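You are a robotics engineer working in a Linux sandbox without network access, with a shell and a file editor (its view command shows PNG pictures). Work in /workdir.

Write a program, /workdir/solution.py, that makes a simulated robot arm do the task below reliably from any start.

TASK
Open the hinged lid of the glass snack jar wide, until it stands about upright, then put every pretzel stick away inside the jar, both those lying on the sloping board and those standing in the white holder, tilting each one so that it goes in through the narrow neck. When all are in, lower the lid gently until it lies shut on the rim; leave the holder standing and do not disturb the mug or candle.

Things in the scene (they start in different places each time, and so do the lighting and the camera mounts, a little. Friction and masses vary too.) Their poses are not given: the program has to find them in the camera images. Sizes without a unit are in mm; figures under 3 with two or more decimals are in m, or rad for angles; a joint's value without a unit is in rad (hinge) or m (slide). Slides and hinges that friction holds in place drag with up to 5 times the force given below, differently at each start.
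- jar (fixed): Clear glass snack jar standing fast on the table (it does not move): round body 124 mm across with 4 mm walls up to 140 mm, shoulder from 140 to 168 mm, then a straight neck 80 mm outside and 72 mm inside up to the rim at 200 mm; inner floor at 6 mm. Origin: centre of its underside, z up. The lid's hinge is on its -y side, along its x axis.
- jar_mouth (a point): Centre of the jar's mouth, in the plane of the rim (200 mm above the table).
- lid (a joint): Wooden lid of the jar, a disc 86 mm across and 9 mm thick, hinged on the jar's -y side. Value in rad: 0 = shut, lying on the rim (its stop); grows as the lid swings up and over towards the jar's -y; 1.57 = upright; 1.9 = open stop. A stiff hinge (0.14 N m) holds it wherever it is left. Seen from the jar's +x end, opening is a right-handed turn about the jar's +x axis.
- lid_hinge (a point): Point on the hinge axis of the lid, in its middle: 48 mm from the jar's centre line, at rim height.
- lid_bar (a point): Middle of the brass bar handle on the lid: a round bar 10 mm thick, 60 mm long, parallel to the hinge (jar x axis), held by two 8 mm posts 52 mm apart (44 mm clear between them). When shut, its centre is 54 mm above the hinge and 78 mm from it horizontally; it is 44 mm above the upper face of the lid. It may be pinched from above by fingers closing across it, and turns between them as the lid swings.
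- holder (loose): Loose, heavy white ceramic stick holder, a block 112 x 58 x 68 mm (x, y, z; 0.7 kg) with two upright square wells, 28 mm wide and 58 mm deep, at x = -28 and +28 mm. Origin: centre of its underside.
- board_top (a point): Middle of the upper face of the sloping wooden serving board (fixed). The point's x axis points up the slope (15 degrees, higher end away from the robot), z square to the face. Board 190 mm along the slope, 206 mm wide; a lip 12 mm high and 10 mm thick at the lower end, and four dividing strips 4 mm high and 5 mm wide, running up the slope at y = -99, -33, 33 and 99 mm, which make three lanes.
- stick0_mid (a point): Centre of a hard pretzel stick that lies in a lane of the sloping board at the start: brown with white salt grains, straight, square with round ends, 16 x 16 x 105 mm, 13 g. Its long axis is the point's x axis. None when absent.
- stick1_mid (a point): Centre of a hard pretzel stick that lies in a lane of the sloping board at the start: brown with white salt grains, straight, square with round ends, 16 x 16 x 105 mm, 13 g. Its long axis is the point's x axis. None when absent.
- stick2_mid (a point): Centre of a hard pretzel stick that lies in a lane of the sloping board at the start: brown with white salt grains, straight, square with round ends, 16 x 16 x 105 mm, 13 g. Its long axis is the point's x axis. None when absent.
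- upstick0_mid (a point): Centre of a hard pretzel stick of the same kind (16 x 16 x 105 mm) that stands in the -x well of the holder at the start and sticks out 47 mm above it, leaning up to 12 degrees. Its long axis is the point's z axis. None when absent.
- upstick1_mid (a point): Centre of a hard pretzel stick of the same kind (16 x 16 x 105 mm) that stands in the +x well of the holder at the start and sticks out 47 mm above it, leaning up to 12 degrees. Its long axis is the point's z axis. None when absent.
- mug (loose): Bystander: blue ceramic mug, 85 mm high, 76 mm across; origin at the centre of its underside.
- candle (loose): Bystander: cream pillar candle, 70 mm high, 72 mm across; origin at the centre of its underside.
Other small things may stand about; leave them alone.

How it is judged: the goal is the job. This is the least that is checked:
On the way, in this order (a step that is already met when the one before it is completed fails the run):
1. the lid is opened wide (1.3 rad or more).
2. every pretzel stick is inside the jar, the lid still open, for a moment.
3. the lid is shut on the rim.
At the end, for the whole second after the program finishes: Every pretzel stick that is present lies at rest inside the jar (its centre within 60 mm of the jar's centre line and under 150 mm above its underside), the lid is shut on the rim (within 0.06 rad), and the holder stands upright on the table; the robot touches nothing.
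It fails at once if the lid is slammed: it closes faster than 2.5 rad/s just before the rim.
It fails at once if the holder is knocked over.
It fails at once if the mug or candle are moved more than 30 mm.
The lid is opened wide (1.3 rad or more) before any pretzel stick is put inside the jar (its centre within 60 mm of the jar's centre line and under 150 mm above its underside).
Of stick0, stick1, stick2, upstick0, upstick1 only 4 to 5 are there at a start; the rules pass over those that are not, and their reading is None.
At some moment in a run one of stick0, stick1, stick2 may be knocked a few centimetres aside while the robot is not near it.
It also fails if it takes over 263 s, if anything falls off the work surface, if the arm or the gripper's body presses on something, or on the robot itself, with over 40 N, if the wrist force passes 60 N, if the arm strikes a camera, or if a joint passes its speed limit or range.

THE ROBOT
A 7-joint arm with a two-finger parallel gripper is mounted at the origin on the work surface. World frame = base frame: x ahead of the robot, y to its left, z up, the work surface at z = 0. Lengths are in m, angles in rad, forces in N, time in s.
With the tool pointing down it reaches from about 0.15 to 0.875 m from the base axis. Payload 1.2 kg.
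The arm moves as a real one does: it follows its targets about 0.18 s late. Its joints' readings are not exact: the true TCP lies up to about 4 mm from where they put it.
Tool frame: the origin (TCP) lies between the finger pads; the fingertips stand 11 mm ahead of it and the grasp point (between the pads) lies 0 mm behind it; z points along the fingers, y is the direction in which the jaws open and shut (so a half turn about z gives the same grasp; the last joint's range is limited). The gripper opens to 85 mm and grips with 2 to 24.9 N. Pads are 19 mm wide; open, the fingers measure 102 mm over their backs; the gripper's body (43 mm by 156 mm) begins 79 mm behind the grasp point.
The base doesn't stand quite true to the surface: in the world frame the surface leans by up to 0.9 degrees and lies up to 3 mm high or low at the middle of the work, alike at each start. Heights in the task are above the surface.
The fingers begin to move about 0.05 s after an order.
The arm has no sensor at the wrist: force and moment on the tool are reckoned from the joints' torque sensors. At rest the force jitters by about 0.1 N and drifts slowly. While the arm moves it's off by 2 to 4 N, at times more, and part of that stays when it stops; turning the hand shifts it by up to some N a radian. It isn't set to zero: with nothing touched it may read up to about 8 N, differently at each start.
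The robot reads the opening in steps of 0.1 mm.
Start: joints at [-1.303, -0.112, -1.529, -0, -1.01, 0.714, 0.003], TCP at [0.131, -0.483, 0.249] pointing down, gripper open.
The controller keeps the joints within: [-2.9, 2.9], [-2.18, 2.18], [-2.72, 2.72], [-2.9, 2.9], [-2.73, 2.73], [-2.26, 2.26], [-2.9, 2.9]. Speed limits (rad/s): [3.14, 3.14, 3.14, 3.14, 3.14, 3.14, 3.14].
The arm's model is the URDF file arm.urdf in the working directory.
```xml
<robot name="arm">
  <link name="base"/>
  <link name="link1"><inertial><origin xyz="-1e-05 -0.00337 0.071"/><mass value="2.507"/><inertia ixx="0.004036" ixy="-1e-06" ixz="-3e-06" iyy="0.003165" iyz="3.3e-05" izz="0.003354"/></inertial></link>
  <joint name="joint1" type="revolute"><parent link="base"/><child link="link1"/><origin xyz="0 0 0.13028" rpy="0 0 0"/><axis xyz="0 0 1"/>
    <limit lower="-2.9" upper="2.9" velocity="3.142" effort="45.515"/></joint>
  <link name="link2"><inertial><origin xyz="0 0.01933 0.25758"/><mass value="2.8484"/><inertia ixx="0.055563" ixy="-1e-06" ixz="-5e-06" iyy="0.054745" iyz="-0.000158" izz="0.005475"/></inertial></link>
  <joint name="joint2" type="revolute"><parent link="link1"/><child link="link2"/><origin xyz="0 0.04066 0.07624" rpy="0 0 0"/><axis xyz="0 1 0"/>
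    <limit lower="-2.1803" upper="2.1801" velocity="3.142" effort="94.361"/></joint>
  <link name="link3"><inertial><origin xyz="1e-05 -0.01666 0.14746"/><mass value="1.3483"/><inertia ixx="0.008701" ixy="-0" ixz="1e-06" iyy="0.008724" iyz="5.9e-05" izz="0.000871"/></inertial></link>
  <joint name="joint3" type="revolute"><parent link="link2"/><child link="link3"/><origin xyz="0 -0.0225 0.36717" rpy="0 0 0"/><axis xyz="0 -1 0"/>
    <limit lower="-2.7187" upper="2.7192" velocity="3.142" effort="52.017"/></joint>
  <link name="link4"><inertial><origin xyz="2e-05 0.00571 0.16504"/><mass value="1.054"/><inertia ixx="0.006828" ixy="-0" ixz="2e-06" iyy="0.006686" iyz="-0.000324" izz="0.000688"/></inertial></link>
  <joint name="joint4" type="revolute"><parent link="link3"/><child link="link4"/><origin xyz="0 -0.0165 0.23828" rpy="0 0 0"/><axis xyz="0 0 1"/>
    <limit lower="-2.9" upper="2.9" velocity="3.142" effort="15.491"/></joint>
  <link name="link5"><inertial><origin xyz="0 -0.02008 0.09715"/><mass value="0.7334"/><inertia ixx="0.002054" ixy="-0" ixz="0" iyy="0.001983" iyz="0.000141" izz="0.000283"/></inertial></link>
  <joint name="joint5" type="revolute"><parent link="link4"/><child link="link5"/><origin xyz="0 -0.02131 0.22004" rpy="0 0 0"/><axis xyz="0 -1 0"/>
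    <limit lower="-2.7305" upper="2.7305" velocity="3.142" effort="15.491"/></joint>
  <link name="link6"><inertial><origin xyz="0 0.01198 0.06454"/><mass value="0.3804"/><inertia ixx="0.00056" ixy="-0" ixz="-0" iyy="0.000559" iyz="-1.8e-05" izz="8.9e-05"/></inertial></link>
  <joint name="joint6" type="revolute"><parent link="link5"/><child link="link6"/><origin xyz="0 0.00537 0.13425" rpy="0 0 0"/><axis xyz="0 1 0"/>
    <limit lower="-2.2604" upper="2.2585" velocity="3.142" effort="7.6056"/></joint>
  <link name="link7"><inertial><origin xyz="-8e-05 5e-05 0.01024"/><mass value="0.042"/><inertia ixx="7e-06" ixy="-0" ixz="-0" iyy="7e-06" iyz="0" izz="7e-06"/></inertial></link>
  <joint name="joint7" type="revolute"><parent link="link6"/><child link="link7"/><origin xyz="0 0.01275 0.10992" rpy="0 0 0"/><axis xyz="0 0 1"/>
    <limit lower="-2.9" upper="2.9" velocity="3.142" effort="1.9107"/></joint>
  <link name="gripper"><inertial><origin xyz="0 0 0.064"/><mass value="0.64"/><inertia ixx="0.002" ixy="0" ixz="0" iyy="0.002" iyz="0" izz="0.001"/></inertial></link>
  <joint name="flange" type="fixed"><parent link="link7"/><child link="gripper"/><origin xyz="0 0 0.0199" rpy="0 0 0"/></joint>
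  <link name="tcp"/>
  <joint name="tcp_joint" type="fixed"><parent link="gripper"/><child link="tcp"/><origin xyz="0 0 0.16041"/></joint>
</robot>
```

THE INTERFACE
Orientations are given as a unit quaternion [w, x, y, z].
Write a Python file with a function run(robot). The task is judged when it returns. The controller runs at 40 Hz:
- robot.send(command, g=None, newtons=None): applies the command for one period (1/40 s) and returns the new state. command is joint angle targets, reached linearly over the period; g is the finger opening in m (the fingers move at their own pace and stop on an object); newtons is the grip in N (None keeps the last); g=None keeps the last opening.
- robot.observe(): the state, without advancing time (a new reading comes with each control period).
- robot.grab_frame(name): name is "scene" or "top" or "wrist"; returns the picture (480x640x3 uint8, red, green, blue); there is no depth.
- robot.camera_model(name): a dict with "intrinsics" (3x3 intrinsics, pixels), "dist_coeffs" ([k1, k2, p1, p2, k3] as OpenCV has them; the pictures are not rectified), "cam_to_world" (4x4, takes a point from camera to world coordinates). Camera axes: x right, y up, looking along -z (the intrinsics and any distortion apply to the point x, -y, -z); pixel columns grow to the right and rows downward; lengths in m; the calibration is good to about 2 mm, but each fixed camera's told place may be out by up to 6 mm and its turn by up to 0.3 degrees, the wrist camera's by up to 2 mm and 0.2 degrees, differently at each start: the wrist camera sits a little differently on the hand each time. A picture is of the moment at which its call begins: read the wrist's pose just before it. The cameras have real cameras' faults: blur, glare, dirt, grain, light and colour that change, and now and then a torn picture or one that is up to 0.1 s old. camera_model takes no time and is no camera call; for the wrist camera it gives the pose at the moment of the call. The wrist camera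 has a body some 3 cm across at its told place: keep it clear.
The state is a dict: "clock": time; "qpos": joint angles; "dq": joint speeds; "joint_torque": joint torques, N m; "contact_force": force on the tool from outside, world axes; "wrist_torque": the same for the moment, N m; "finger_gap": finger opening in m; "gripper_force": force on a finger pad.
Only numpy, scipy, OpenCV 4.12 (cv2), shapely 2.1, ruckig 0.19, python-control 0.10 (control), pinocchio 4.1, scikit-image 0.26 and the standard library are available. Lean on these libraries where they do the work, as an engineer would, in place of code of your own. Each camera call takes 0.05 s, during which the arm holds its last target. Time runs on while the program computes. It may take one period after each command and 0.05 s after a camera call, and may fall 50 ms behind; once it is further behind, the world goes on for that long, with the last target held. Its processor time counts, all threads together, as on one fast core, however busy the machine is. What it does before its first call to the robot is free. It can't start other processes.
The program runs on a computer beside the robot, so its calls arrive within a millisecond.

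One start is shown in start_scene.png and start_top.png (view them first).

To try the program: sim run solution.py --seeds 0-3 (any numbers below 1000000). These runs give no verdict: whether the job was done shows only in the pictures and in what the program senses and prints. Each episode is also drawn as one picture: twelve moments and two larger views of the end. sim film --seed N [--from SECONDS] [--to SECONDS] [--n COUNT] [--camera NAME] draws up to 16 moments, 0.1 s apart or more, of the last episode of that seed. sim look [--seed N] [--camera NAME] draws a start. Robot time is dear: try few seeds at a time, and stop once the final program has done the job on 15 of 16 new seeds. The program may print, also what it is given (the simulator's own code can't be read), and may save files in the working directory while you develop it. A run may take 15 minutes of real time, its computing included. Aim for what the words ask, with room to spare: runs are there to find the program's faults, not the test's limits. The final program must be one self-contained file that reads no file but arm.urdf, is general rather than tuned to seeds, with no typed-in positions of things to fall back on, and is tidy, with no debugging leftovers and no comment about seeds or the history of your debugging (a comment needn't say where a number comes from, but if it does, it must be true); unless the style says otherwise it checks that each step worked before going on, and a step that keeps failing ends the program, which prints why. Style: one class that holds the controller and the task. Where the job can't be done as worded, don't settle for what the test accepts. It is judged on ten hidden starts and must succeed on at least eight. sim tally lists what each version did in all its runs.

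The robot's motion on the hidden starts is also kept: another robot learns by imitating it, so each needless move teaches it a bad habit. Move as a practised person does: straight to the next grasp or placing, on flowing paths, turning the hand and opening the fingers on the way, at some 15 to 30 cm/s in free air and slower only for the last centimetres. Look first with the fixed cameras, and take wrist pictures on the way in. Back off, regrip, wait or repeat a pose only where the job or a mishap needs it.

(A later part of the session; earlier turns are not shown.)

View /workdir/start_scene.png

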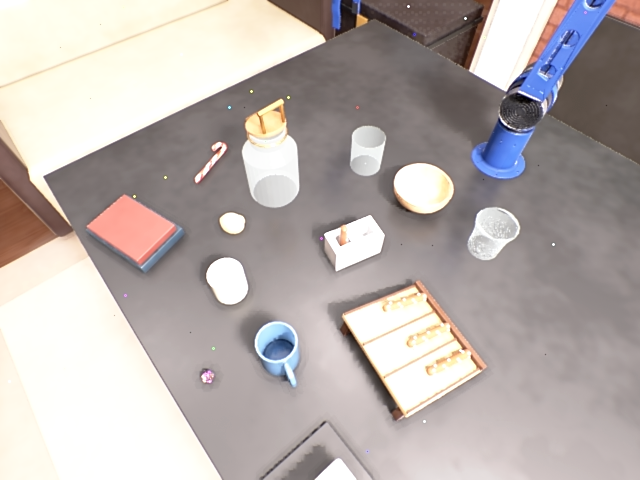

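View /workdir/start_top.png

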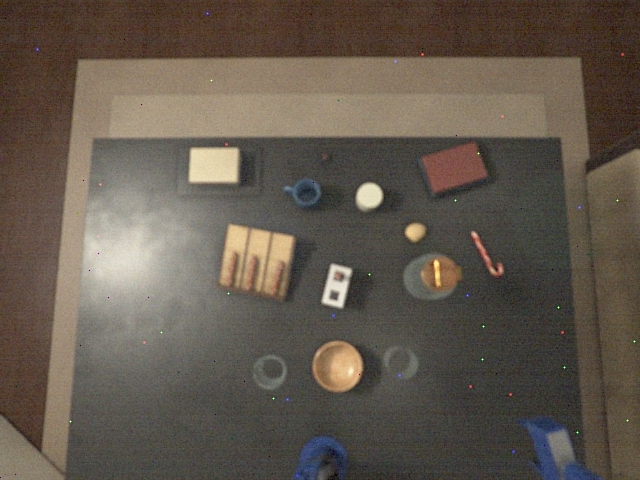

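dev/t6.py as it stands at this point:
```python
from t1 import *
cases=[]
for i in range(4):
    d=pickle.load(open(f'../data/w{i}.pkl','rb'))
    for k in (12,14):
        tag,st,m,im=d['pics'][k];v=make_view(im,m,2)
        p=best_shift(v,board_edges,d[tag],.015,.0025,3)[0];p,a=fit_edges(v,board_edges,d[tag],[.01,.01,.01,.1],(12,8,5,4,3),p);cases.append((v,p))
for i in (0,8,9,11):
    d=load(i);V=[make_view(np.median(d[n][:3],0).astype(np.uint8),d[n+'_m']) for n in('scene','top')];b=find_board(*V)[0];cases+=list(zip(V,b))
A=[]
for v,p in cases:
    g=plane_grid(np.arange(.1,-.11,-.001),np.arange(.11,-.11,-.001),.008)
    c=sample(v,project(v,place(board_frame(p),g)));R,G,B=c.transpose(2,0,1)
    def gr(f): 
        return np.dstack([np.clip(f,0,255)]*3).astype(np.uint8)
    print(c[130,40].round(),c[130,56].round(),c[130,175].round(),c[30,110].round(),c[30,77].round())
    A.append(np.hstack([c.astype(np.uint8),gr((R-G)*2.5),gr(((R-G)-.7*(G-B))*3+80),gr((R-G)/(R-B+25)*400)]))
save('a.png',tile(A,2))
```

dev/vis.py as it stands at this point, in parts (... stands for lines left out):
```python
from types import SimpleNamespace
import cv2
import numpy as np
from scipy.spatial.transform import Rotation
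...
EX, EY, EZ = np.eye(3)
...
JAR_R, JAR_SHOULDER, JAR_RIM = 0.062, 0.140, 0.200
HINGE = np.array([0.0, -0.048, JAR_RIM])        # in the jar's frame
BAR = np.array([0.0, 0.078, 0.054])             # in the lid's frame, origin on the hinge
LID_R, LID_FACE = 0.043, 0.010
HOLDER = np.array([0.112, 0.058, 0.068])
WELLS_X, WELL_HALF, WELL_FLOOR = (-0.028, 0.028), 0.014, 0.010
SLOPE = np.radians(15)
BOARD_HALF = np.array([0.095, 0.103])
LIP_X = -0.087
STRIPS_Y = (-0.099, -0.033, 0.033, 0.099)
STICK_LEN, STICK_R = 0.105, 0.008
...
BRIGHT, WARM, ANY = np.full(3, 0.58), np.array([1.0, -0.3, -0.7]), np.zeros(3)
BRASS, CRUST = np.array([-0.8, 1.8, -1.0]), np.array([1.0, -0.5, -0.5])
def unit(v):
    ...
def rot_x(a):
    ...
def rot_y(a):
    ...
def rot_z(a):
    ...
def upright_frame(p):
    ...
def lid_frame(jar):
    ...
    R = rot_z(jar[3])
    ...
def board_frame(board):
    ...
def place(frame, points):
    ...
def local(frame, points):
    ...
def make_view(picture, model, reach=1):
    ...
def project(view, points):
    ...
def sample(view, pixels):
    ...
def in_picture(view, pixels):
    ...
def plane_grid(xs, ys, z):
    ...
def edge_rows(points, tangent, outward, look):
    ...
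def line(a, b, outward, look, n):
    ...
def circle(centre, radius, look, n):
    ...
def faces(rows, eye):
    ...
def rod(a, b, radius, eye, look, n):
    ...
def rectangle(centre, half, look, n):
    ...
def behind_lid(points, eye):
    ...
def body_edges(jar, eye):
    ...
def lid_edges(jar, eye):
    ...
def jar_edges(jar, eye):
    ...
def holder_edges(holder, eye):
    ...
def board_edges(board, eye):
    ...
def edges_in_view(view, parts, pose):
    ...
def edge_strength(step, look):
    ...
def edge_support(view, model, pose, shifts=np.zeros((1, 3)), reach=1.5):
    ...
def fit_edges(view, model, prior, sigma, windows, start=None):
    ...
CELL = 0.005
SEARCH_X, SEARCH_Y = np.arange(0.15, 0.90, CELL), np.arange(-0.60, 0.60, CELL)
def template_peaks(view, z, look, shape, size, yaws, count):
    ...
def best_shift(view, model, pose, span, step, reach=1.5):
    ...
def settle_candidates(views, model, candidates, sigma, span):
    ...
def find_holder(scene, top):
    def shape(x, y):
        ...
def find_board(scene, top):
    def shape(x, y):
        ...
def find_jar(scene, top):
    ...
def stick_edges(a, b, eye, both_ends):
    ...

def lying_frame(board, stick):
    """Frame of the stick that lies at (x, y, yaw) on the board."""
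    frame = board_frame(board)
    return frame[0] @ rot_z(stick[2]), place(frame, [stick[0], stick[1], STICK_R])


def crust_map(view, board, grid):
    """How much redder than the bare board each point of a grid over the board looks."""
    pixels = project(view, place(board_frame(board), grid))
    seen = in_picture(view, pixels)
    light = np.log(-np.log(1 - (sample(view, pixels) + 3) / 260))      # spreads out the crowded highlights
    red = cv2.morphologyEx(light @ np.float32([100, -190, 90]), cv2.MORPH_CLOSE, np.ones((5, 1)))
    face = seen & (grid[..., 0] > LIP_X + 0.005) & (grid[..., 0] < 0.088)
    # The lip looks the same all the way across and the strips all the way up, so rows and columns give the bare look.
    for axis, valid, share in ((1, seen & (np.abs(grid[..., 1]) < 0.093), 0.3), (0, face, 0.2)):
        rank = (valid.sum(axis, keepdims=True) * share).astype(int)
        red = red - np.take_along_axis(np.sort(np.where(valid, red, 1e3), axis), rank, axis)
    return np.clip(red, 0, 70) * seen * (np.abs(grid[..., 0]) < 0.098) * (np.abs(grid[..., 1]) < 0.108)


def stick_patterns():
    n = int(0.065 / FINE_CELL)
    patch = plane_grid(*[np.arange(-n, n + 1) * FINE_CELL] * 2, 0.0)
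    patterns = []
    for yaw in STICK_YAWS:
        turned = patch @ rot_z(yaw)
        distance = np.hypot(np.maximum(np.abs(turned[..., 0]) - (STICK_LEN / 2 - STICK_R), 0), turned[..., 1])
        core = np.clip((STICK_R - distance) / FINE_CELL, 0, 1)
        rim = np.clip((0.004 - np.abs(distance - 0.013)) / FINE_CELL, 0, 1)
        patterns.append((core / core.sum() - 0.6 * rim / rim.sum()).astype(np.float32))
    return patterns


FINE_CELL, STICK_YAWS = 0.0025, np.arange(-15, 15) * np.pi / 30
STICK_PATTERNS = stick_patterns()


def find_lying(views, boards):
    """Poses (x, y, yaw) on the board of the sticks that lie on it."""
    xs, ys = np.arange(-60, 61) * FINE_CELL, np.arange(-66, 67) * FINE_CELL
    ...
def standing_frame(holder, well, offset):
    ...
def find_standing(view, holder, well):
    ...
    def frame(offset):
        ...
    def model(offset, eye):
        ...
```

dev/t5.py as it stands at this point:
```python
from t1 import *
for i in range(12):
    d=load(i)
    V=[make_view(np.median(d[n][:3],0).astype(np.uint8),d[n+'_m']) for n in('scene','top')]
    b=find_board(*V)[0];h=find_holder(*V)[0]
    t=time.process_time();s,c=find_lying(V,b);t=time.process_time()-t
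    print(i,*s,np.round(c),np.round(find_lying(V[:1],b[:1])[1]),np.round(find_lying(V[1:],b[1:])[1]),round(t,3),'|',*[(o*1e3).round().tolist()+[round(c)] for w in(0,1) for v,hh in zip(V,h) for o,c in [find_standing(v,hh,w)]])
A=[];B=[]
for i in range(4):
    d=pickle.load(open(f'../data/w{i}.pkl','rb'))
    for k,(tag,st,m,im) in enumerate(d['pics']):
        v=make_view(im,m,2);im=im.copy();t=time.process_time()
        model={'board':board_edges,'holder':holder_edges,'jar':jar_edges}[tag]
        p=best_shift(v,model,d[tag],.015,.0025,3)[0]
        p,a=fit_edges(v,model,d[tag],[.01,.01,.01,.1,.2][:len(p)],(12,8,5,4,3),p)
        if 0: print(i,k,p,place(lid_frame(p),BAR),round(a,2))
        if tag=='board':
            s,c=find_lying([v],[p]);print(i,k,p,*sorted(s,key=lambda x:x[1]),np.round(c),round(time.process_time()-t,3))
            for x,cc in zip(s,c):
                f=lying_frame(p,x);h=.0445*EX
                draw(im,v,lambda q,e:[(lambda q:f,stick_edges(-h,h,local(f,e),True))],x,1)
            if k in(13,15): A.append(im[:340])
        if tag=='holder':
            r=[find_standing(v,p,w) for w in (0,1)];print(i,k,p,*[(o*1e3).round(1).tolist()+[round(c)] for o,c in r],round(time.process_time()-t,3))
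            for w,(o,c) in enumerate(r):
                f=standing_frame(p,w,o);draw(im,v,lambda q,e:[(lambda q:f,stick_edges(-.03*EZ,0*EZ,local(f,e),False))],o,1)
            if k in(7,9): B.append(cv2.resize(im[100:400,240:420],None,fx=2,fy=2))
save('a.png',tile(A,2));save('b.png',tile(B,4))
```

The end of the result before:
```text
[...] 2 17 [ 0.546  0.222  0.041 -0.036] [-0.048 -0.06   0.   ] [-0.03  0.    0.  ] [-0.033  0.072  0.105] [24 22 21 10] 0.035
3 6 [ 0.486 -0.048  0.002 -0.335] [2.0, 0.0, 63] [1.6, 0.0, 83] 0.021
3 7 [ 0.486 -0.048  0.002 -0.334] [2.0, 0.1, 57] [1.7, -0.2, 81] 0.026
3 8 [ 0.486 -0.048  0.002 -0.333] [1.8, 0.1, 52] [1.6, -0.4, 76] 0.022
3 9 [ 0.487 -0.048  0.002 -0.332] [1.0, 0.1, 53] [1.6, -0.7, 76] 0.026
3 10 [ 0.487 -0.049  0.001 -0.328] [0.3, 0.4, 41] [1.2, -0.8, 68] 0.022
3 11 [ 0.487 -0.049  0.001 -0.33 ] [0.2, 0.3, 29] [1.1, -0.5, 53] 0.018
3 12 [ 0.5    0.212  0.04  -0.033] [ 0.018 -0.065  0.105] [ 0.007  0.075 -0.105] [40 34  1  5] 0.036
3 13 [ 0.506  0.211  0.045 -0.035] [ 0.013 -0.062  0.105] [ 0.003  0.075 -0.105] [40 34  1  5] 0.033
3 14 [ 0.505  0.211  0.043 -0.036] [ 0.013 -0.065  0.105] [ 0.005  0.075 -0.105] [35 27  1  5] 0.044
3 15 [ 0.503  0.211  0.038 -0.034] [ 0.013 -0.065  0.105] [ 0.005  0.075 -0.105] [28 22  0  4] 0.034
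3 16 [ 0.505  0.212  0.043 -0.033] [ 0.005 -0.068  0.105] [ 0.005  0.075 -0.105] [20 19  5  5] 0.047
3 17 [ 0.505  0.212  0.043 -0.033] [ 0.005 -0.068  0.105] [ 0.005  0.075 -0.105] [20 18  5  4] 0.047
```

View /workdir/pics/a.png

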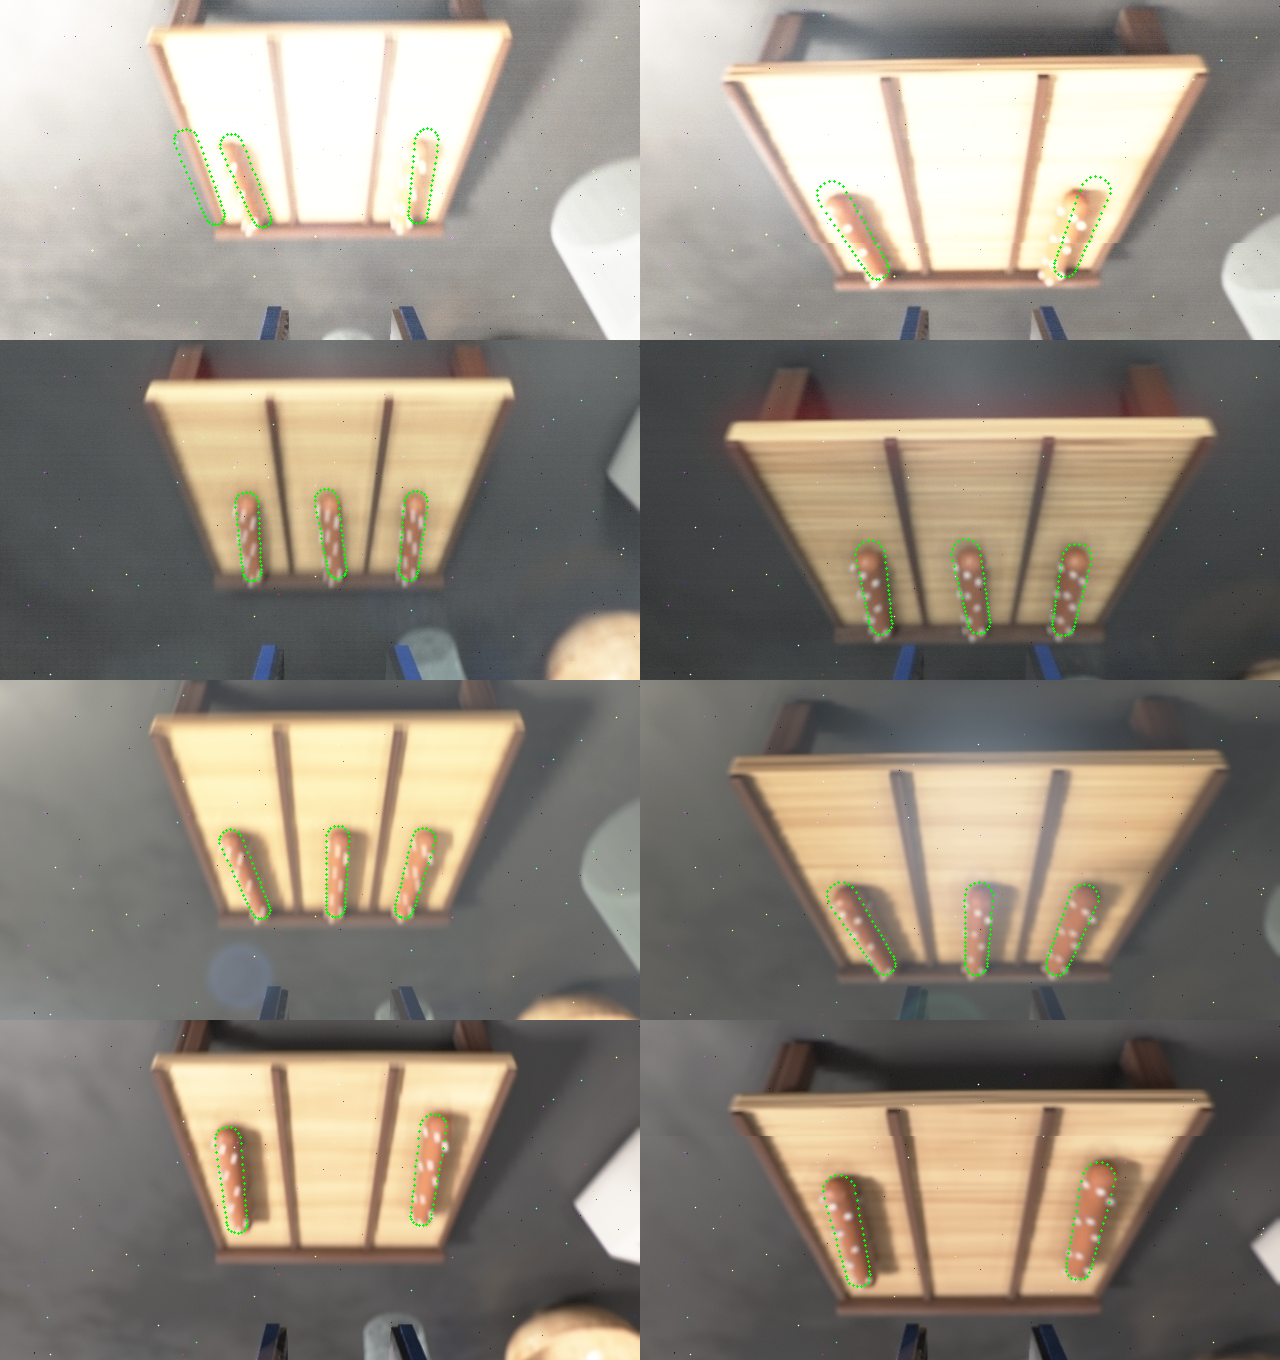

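```bash
cd /workdir/dev; python - <<'E'
t=open('t6.py').read()
t=t[:t.index("    print(c[130")]+'''    L=np.log(-np.log(1-(c+3)/260));F=L@np.float32([100,-190,90])
    L2=np.log(-np.log(1-(c+3)/275));F2=L2@np.float32([100,-170,70])
    hp=np.abs(B-cv2.blur(B,(1,15)))
    A.append(np.hstack([c.astype(np.uint8),gr(F*2+100),gr(F2*3+80),gr(cv2.blur(hp,(3,9))*12)]))
save('a.png',tile(A,2))
'''
open('t6.py','w').write(t.replace("(0,8,9,11)","(0,8,9,3)"))
E
python t6.py
```

View /workdir/pics/a.png

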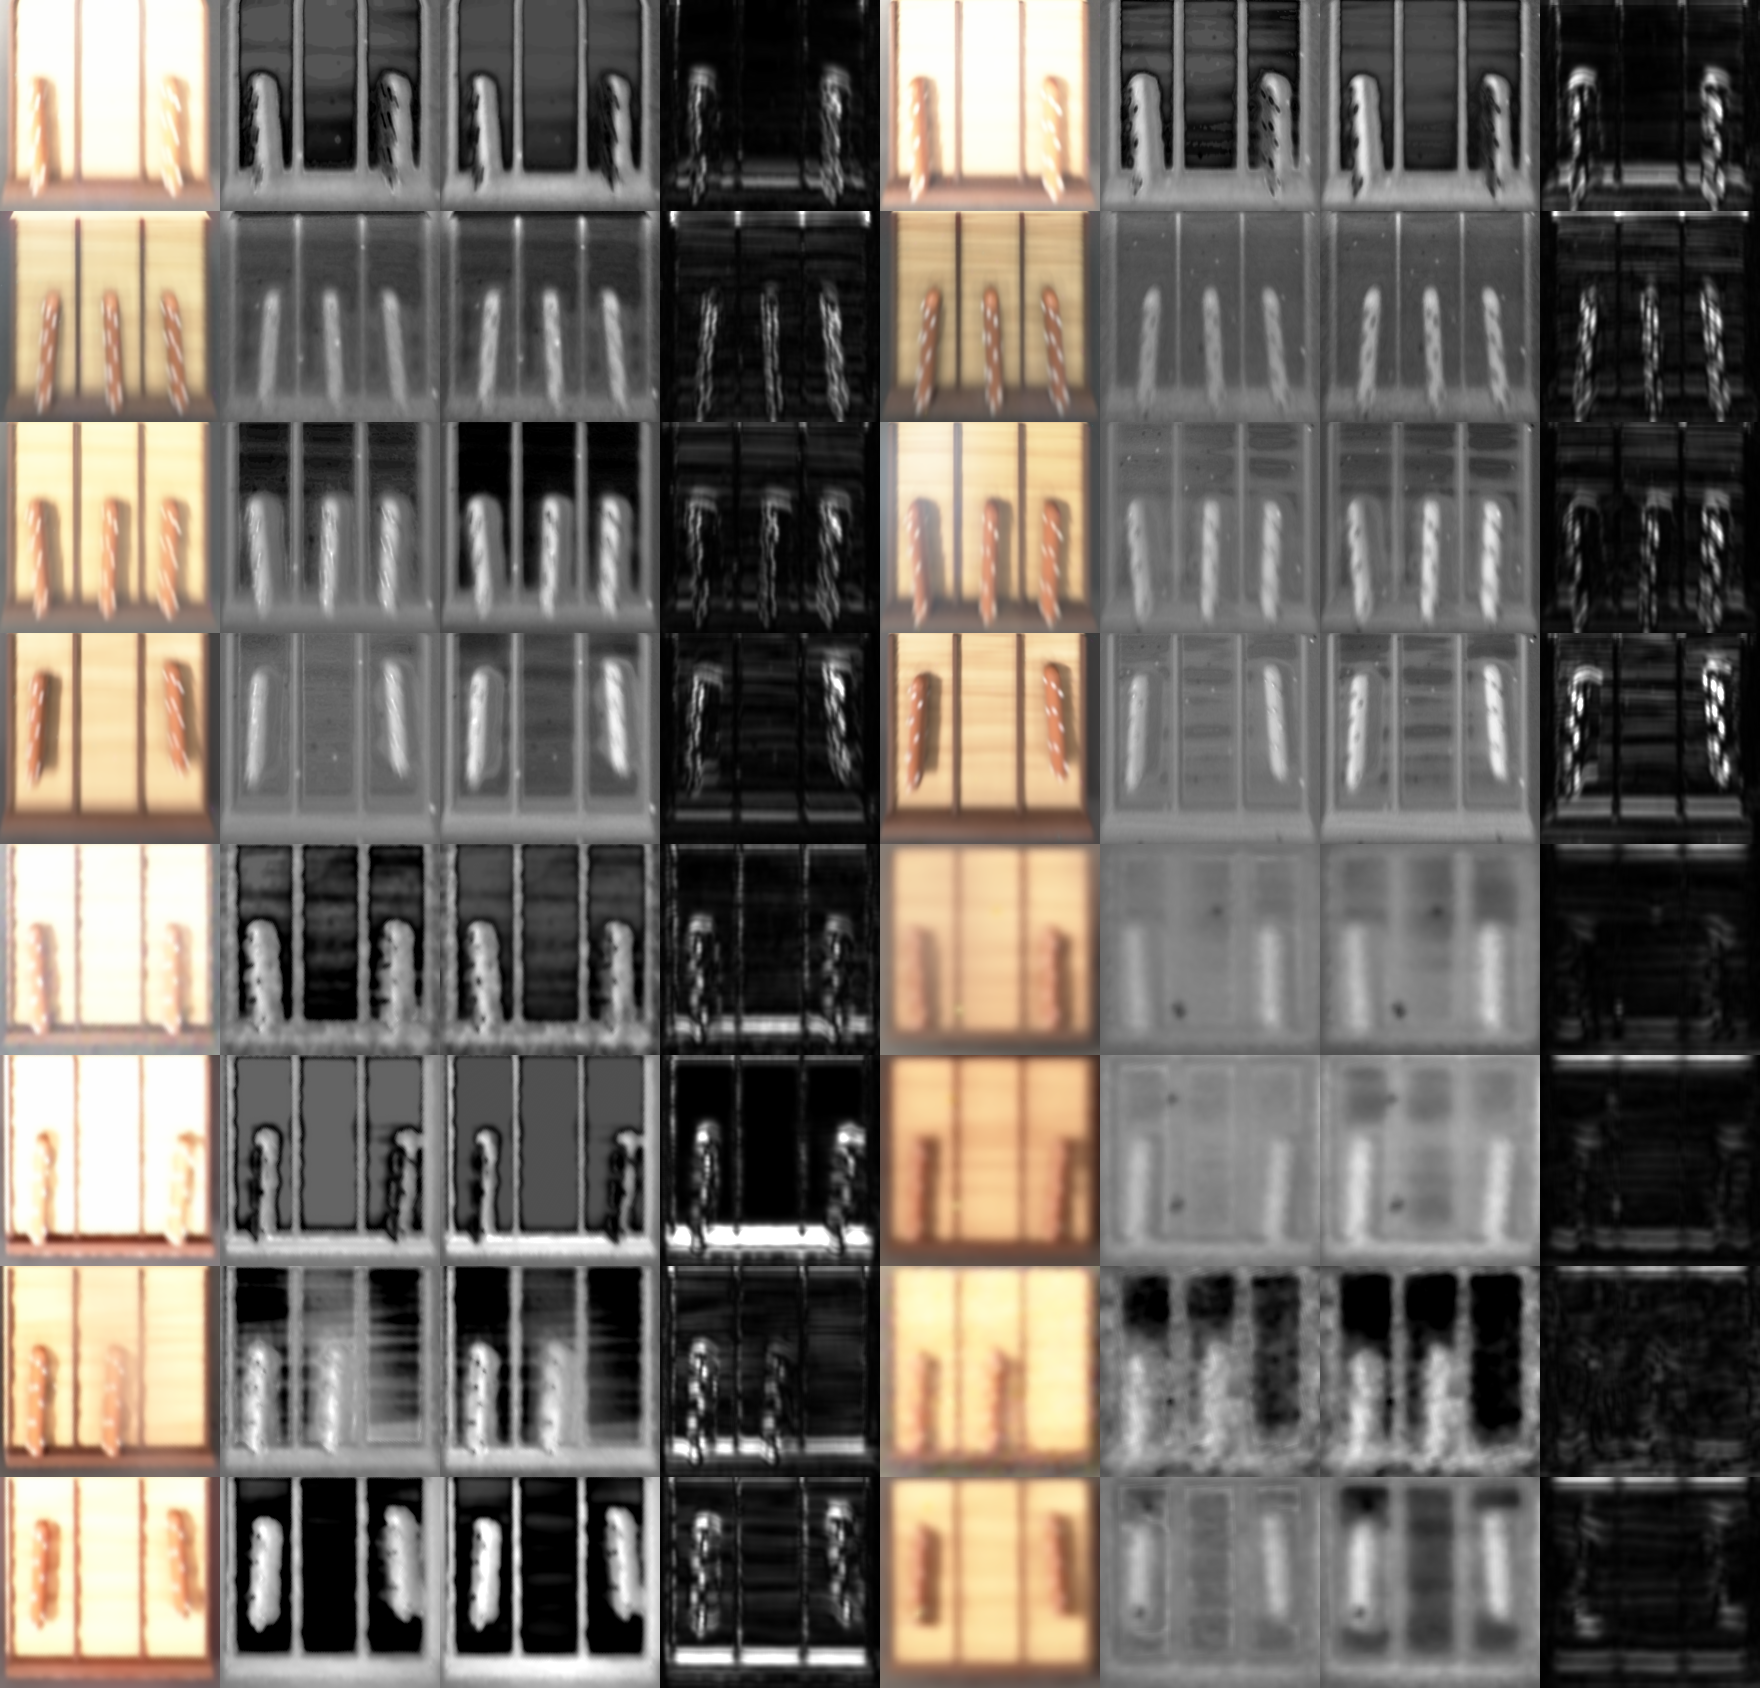

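```bash
cd /workdir/dev; python - <<'E'
s=open('vis.py').read()
a=s.index('def crust_map');b=s.index('def stick_patterns')
s=s[:a]+'''def crust_map(view, board, grid):
    """How much each point of a grid over the board looks like a stick: redder than wood, or speckled with salt."""
    pixels = project(view, place(board_frame(board), grid))
    seen, colour = in_picture(view, pixels), sample(view, pixels)
    across = seen & (np.abs(grid[..., 1]) < 0.093)
    along = seen & (grid[..., 0] > LIP_X + 0.005) & (grid[..., 0] < 0.088)
    light = np.log(-np.log(1 - (colour + 3) / 260))      # spreads out the crowded highlights
    red = cv2.morphologyEx(light @ np.float32([100, -190, 90]), cv2.MORPH_CLOSE, np.ones((5, 1)))
    # Overexposed wood has no true colour, so the dark strips set the lowest value that counts.
    strips = red[:, np.abs(np.abs(grid[0, :, 1]) - STRIPS_Y[2]) < 0.004].max(1)
    red = np.maximum(red, np.median(strips[np.abs(grid[:, 0, 0]) < 0.08]) - 18)
    blue = np.ascontiguousarray(colour[..., 2])
    salt = cv2.blur(np.minimum(np.abs(blue - cv2.medianBlur(blue.reshape(len(blue), -1), 1) * 0 - cv2.blur(blue, (1, 7))), 20), (1, 3))
    crust = red + SK * salt
    # The lip looks the same all the way across and the strips all the way up, so rows and columns give the bare look.
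    for axis, valid, share in ((1, across, 0.3), (0, along, 0.2)):
        rank = (valid.sum(axis, keepdims=True) * share).astype(int)
        crust = crust - np.take_along_axis(np.sort(np.where(valid, crust, 1e3), axis), rank, axis)
    return np.clip(crust, 0, 60) * seen * (np.abs(grid[..., 0]) < 0.098) * (np.abs(grid[..., 1]) < 0.108)

SK=1.5
'''.replace(" - cv2.medianBlur(blue.reshape(len(blue), -1), 1) * 0","")+s[b:]
s=s.replace("STICK_YAWS = 0.0025, np.arange(-15, 15) * np.pi / 30","STICK_YAWS = 0.0025, np.r_[np.arange(-12, -2) * 0.13, np.arange(-5, 6) * 0.052, np.arange(3, 13) * 0.13]")
open('vis.py','w').write(s)
t=open('t5.py').read().replace("if tag=='holder':","if 0:").replace(";save('b.png',tile(B,4))","")
open('t5.py','w').write(t)
E
OMP_NUM_THREADS=1 python t5.py | cut -d'|' -f1
```

View /workdir/pics/a.png

```text
0 [-0.028  0.072  0.052] [-0.03  -0.062  0.   ] [26 23  6  5] [41 30 10  7] [21 14  5  5] 0.03 
1 [-0.033 -0.003  0.052] [-0.033  0.062 -0.104] [-0.03  -0.062  0.104] [33 33 30  2] [45 45 39  1] [21 20 20  2] 0.026 
2 [-0.033  0.    -0.052] [-0.03   0.07   0.052] [-0.03  -0.06  -0.052] [32 32 28 10] [39 38 37 15] [27 25 22 10] 0.023 
3 [ 0.005  0.07  -0.052] [ 0.015 -0.068  0.104] [27 26  2  5] [36 30  1  5] [25 22  7  6] 0.027 
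4 [-0.03   0.075  0.052] [-0.028 -0.003  0.   ] [-0.028 -0.062 -0.052] [27 23 14  2] [32 28 20  2] [25 23 19  9] 0.03 
5 [-0.03  -0.058  0.052] [-0.035  0.005  0.   ] [-0.033  0.072 -0.052] [35 35 34  1] [45 44 44 13] [27 25 25  2] 0.036 
6 [-0.028  0.005  0.   ] [-0.028 -0.07   0.052] [-0.028  0.068 -0.104] [39 38 37  3] [45 45 42  1] [34 32 31 14] 0.021 
7 [-0.022  0.072  0.052] [-0.02   0.003 -0.052] [-0.033 -0.062 -0.104] [29 27 27  8] [37 34 34 10] [23 23 21  8] 0.032 
8 [-0.02   0.068 -0.052] [-0.018 -0.072 -0.156] [18 13  5  4] [23 16  2  7] [20 17  6  4] 0.041 
9 [-0.03   0.075 -0.052] [-0.03  -0.003 -0.052] [37 33 14  8] [45 36 13  8] [30 30 16 13] 0.028 
10 [-0.033  0.07  -0.052] [-0.033 -0.068  0.   ] [-0.033 -0.005 -0.052] [38 37 36  3] [49 48 47  2] [28 26 26 11] 0.035 
11 [-0.03   0.065  0.   ] [-0.03  -0.062 -0.052] [-0.033  0.01   0.104] [33 32 31  1] [48 48 47  1] [19 18 14  9] 0.037 
0 12 [0.567 0.237 0.043 0.223] [-0.018 -0.068  0.052] [-0.02   0.068  0.052] [29 22  6  0] 0.041
0 13 [0.571 0.238 0.044 0.222] [-0.02  -0.068  0.104] [-0.022  0.068  0.052] [33 19  6  0] 0.049
0 14 [0.57  0.237 0.044 0.222] [-0.018 -0.065  0.052] [-0.02   0.07   0.052] [35 24  1  5] 0.033
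0 15 [0.569 0.237 0.04  0.221] [-0.013 -0.065  0.052] [-0.022  0.072  0.104] [33 22  1  6] 0.041
0 16 [0.57  0.237 0.042 0.219] [-0.045 -0.062  0.052] [-0.025  0.077  0.   ] [35 35  2  5] 0.036
0 17 [0.57  0.237 0.042 0.221] [-0.022 -0.065  0.156] [-0.025  0.072  0.052] [36 32  2  6] 0.042
1 12 [ 0.5    0.238  0.043 -0.096] [-0.033 -0.062  0.104] [-0.033 -0.003  0.052] [-0.033  0.062 -0.052] [41 41 40  0] 0.043
1 13 [ 0.499  0.238  0.043 -0.097] [-0.033 -0.065  0.104] [-0.03  -0.003  0.052] [-0.033  0.062 -0.104] [38 36 35  1] 0.046
1 14 [ 0.497  0.238  0.042 -0.097] [-0.025 -0.062  0.104] [-0.028 -0.003  0.052] [-0.028  0.062 -0.104] [37 34 34  1] 0.047
1 15 [ 0.497  0.237  0.042 -0.097] [-0.025 -0.062  0.104] [-0.025 -0.003  0.052] [-0.025  0.062 -0.104] [35 33 32  0] 0.04
1 16 [ 0.497  0.237  0.043 -0.096] [-0.022 -0.062  0.104] [-0.025 -0.003  0.052] [-0.025  0.062 -0.052] [35 32 31  1] 0.046
1 17 [ 0.497  0.237  0.042 -0.096] [-0.022 -0.062  0.104] [-0.025 -0.003  0.052] [-0.025  0.062 -0.052] [35 32 31  1] 0.049
2 12 [ 0.543  0.222  0.04  -0.033] [-0.03  -0.06  -0.052] [-0.028  0.    -0.052] [-0.028  0.072  0.052] [46 44 40  1] 0.046
2 13 [ 0.548  0.223  0.041 -0.036] [-0.033 -0.06  -0.052] [-0.033  0.    -0.052] [-0.03   0.072  0.052] [45 44 38  2] 0.047
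2 14 [ 0.545  0.222  0.04  -0.033] [-0.033 -0.06  -0.052] [-0.028  0.    -0.052] [-0.033  0.072  0.104] [39 36 29  2] 0.048
2 15 [ 0.545  0.222  0.04  -0.035] [-0.033 -0.06  -0.052] [-0.03  0.    0.  ] [-0.03   0.072  0.104] [31 29 25  1] 0.045
2 16 [ 0.546  0.222  0.041 -0.036] [-0.048 -0.06  -0.052] [-0.028  0.     0.   ] [-0.03   0.075  0.104] [29 26 23  1] 0.05
2 17 [ 0.546  0.222  0.041 -0.036] [-0.048 -0.06  -0.052] [-0.028  0.     0.   ] [-0.03   0.075  0.104] [29 26 24  1] 0.049
3 12 [ 0.5    0.212  0.04  -0.033] [ 0.018 -0.065  0.104] [ 0.007  0.075 -0.052] [48 42  1  3] 0.046
3 13 [ 0.506  0.211  0.045 -0.035] [ 0.007 -0.065  0.104] [ 0.003  0.075 -0.052] [46 43  1  5] 0.054
3 14 [ 0.505  0.211  0.043 -0.036] [ 0.007 -0.065  0.104] [ 0.005  0.075 -0.052] [42 33  2  5] 0.042
3 15 [ 0.503  0.211  0.038 -0.034] [ 0.007 -0.065  0.104] [-0.005  0.077 -0.052] [34 27  8  7] 0.048
3 16 [ 0.505  0.212  0.043 -0.033] [ 0.003 -0.068  0.104] [ 0.005  0.075 -0.052] [26 24  6  5] 0.053
3 17 [ 0.505  0.212  0.043 -0.033] [ 0.003 -0.068  0.104] [ 0.005  0.075 -0.052] [26 23  6  6] 0.047
```

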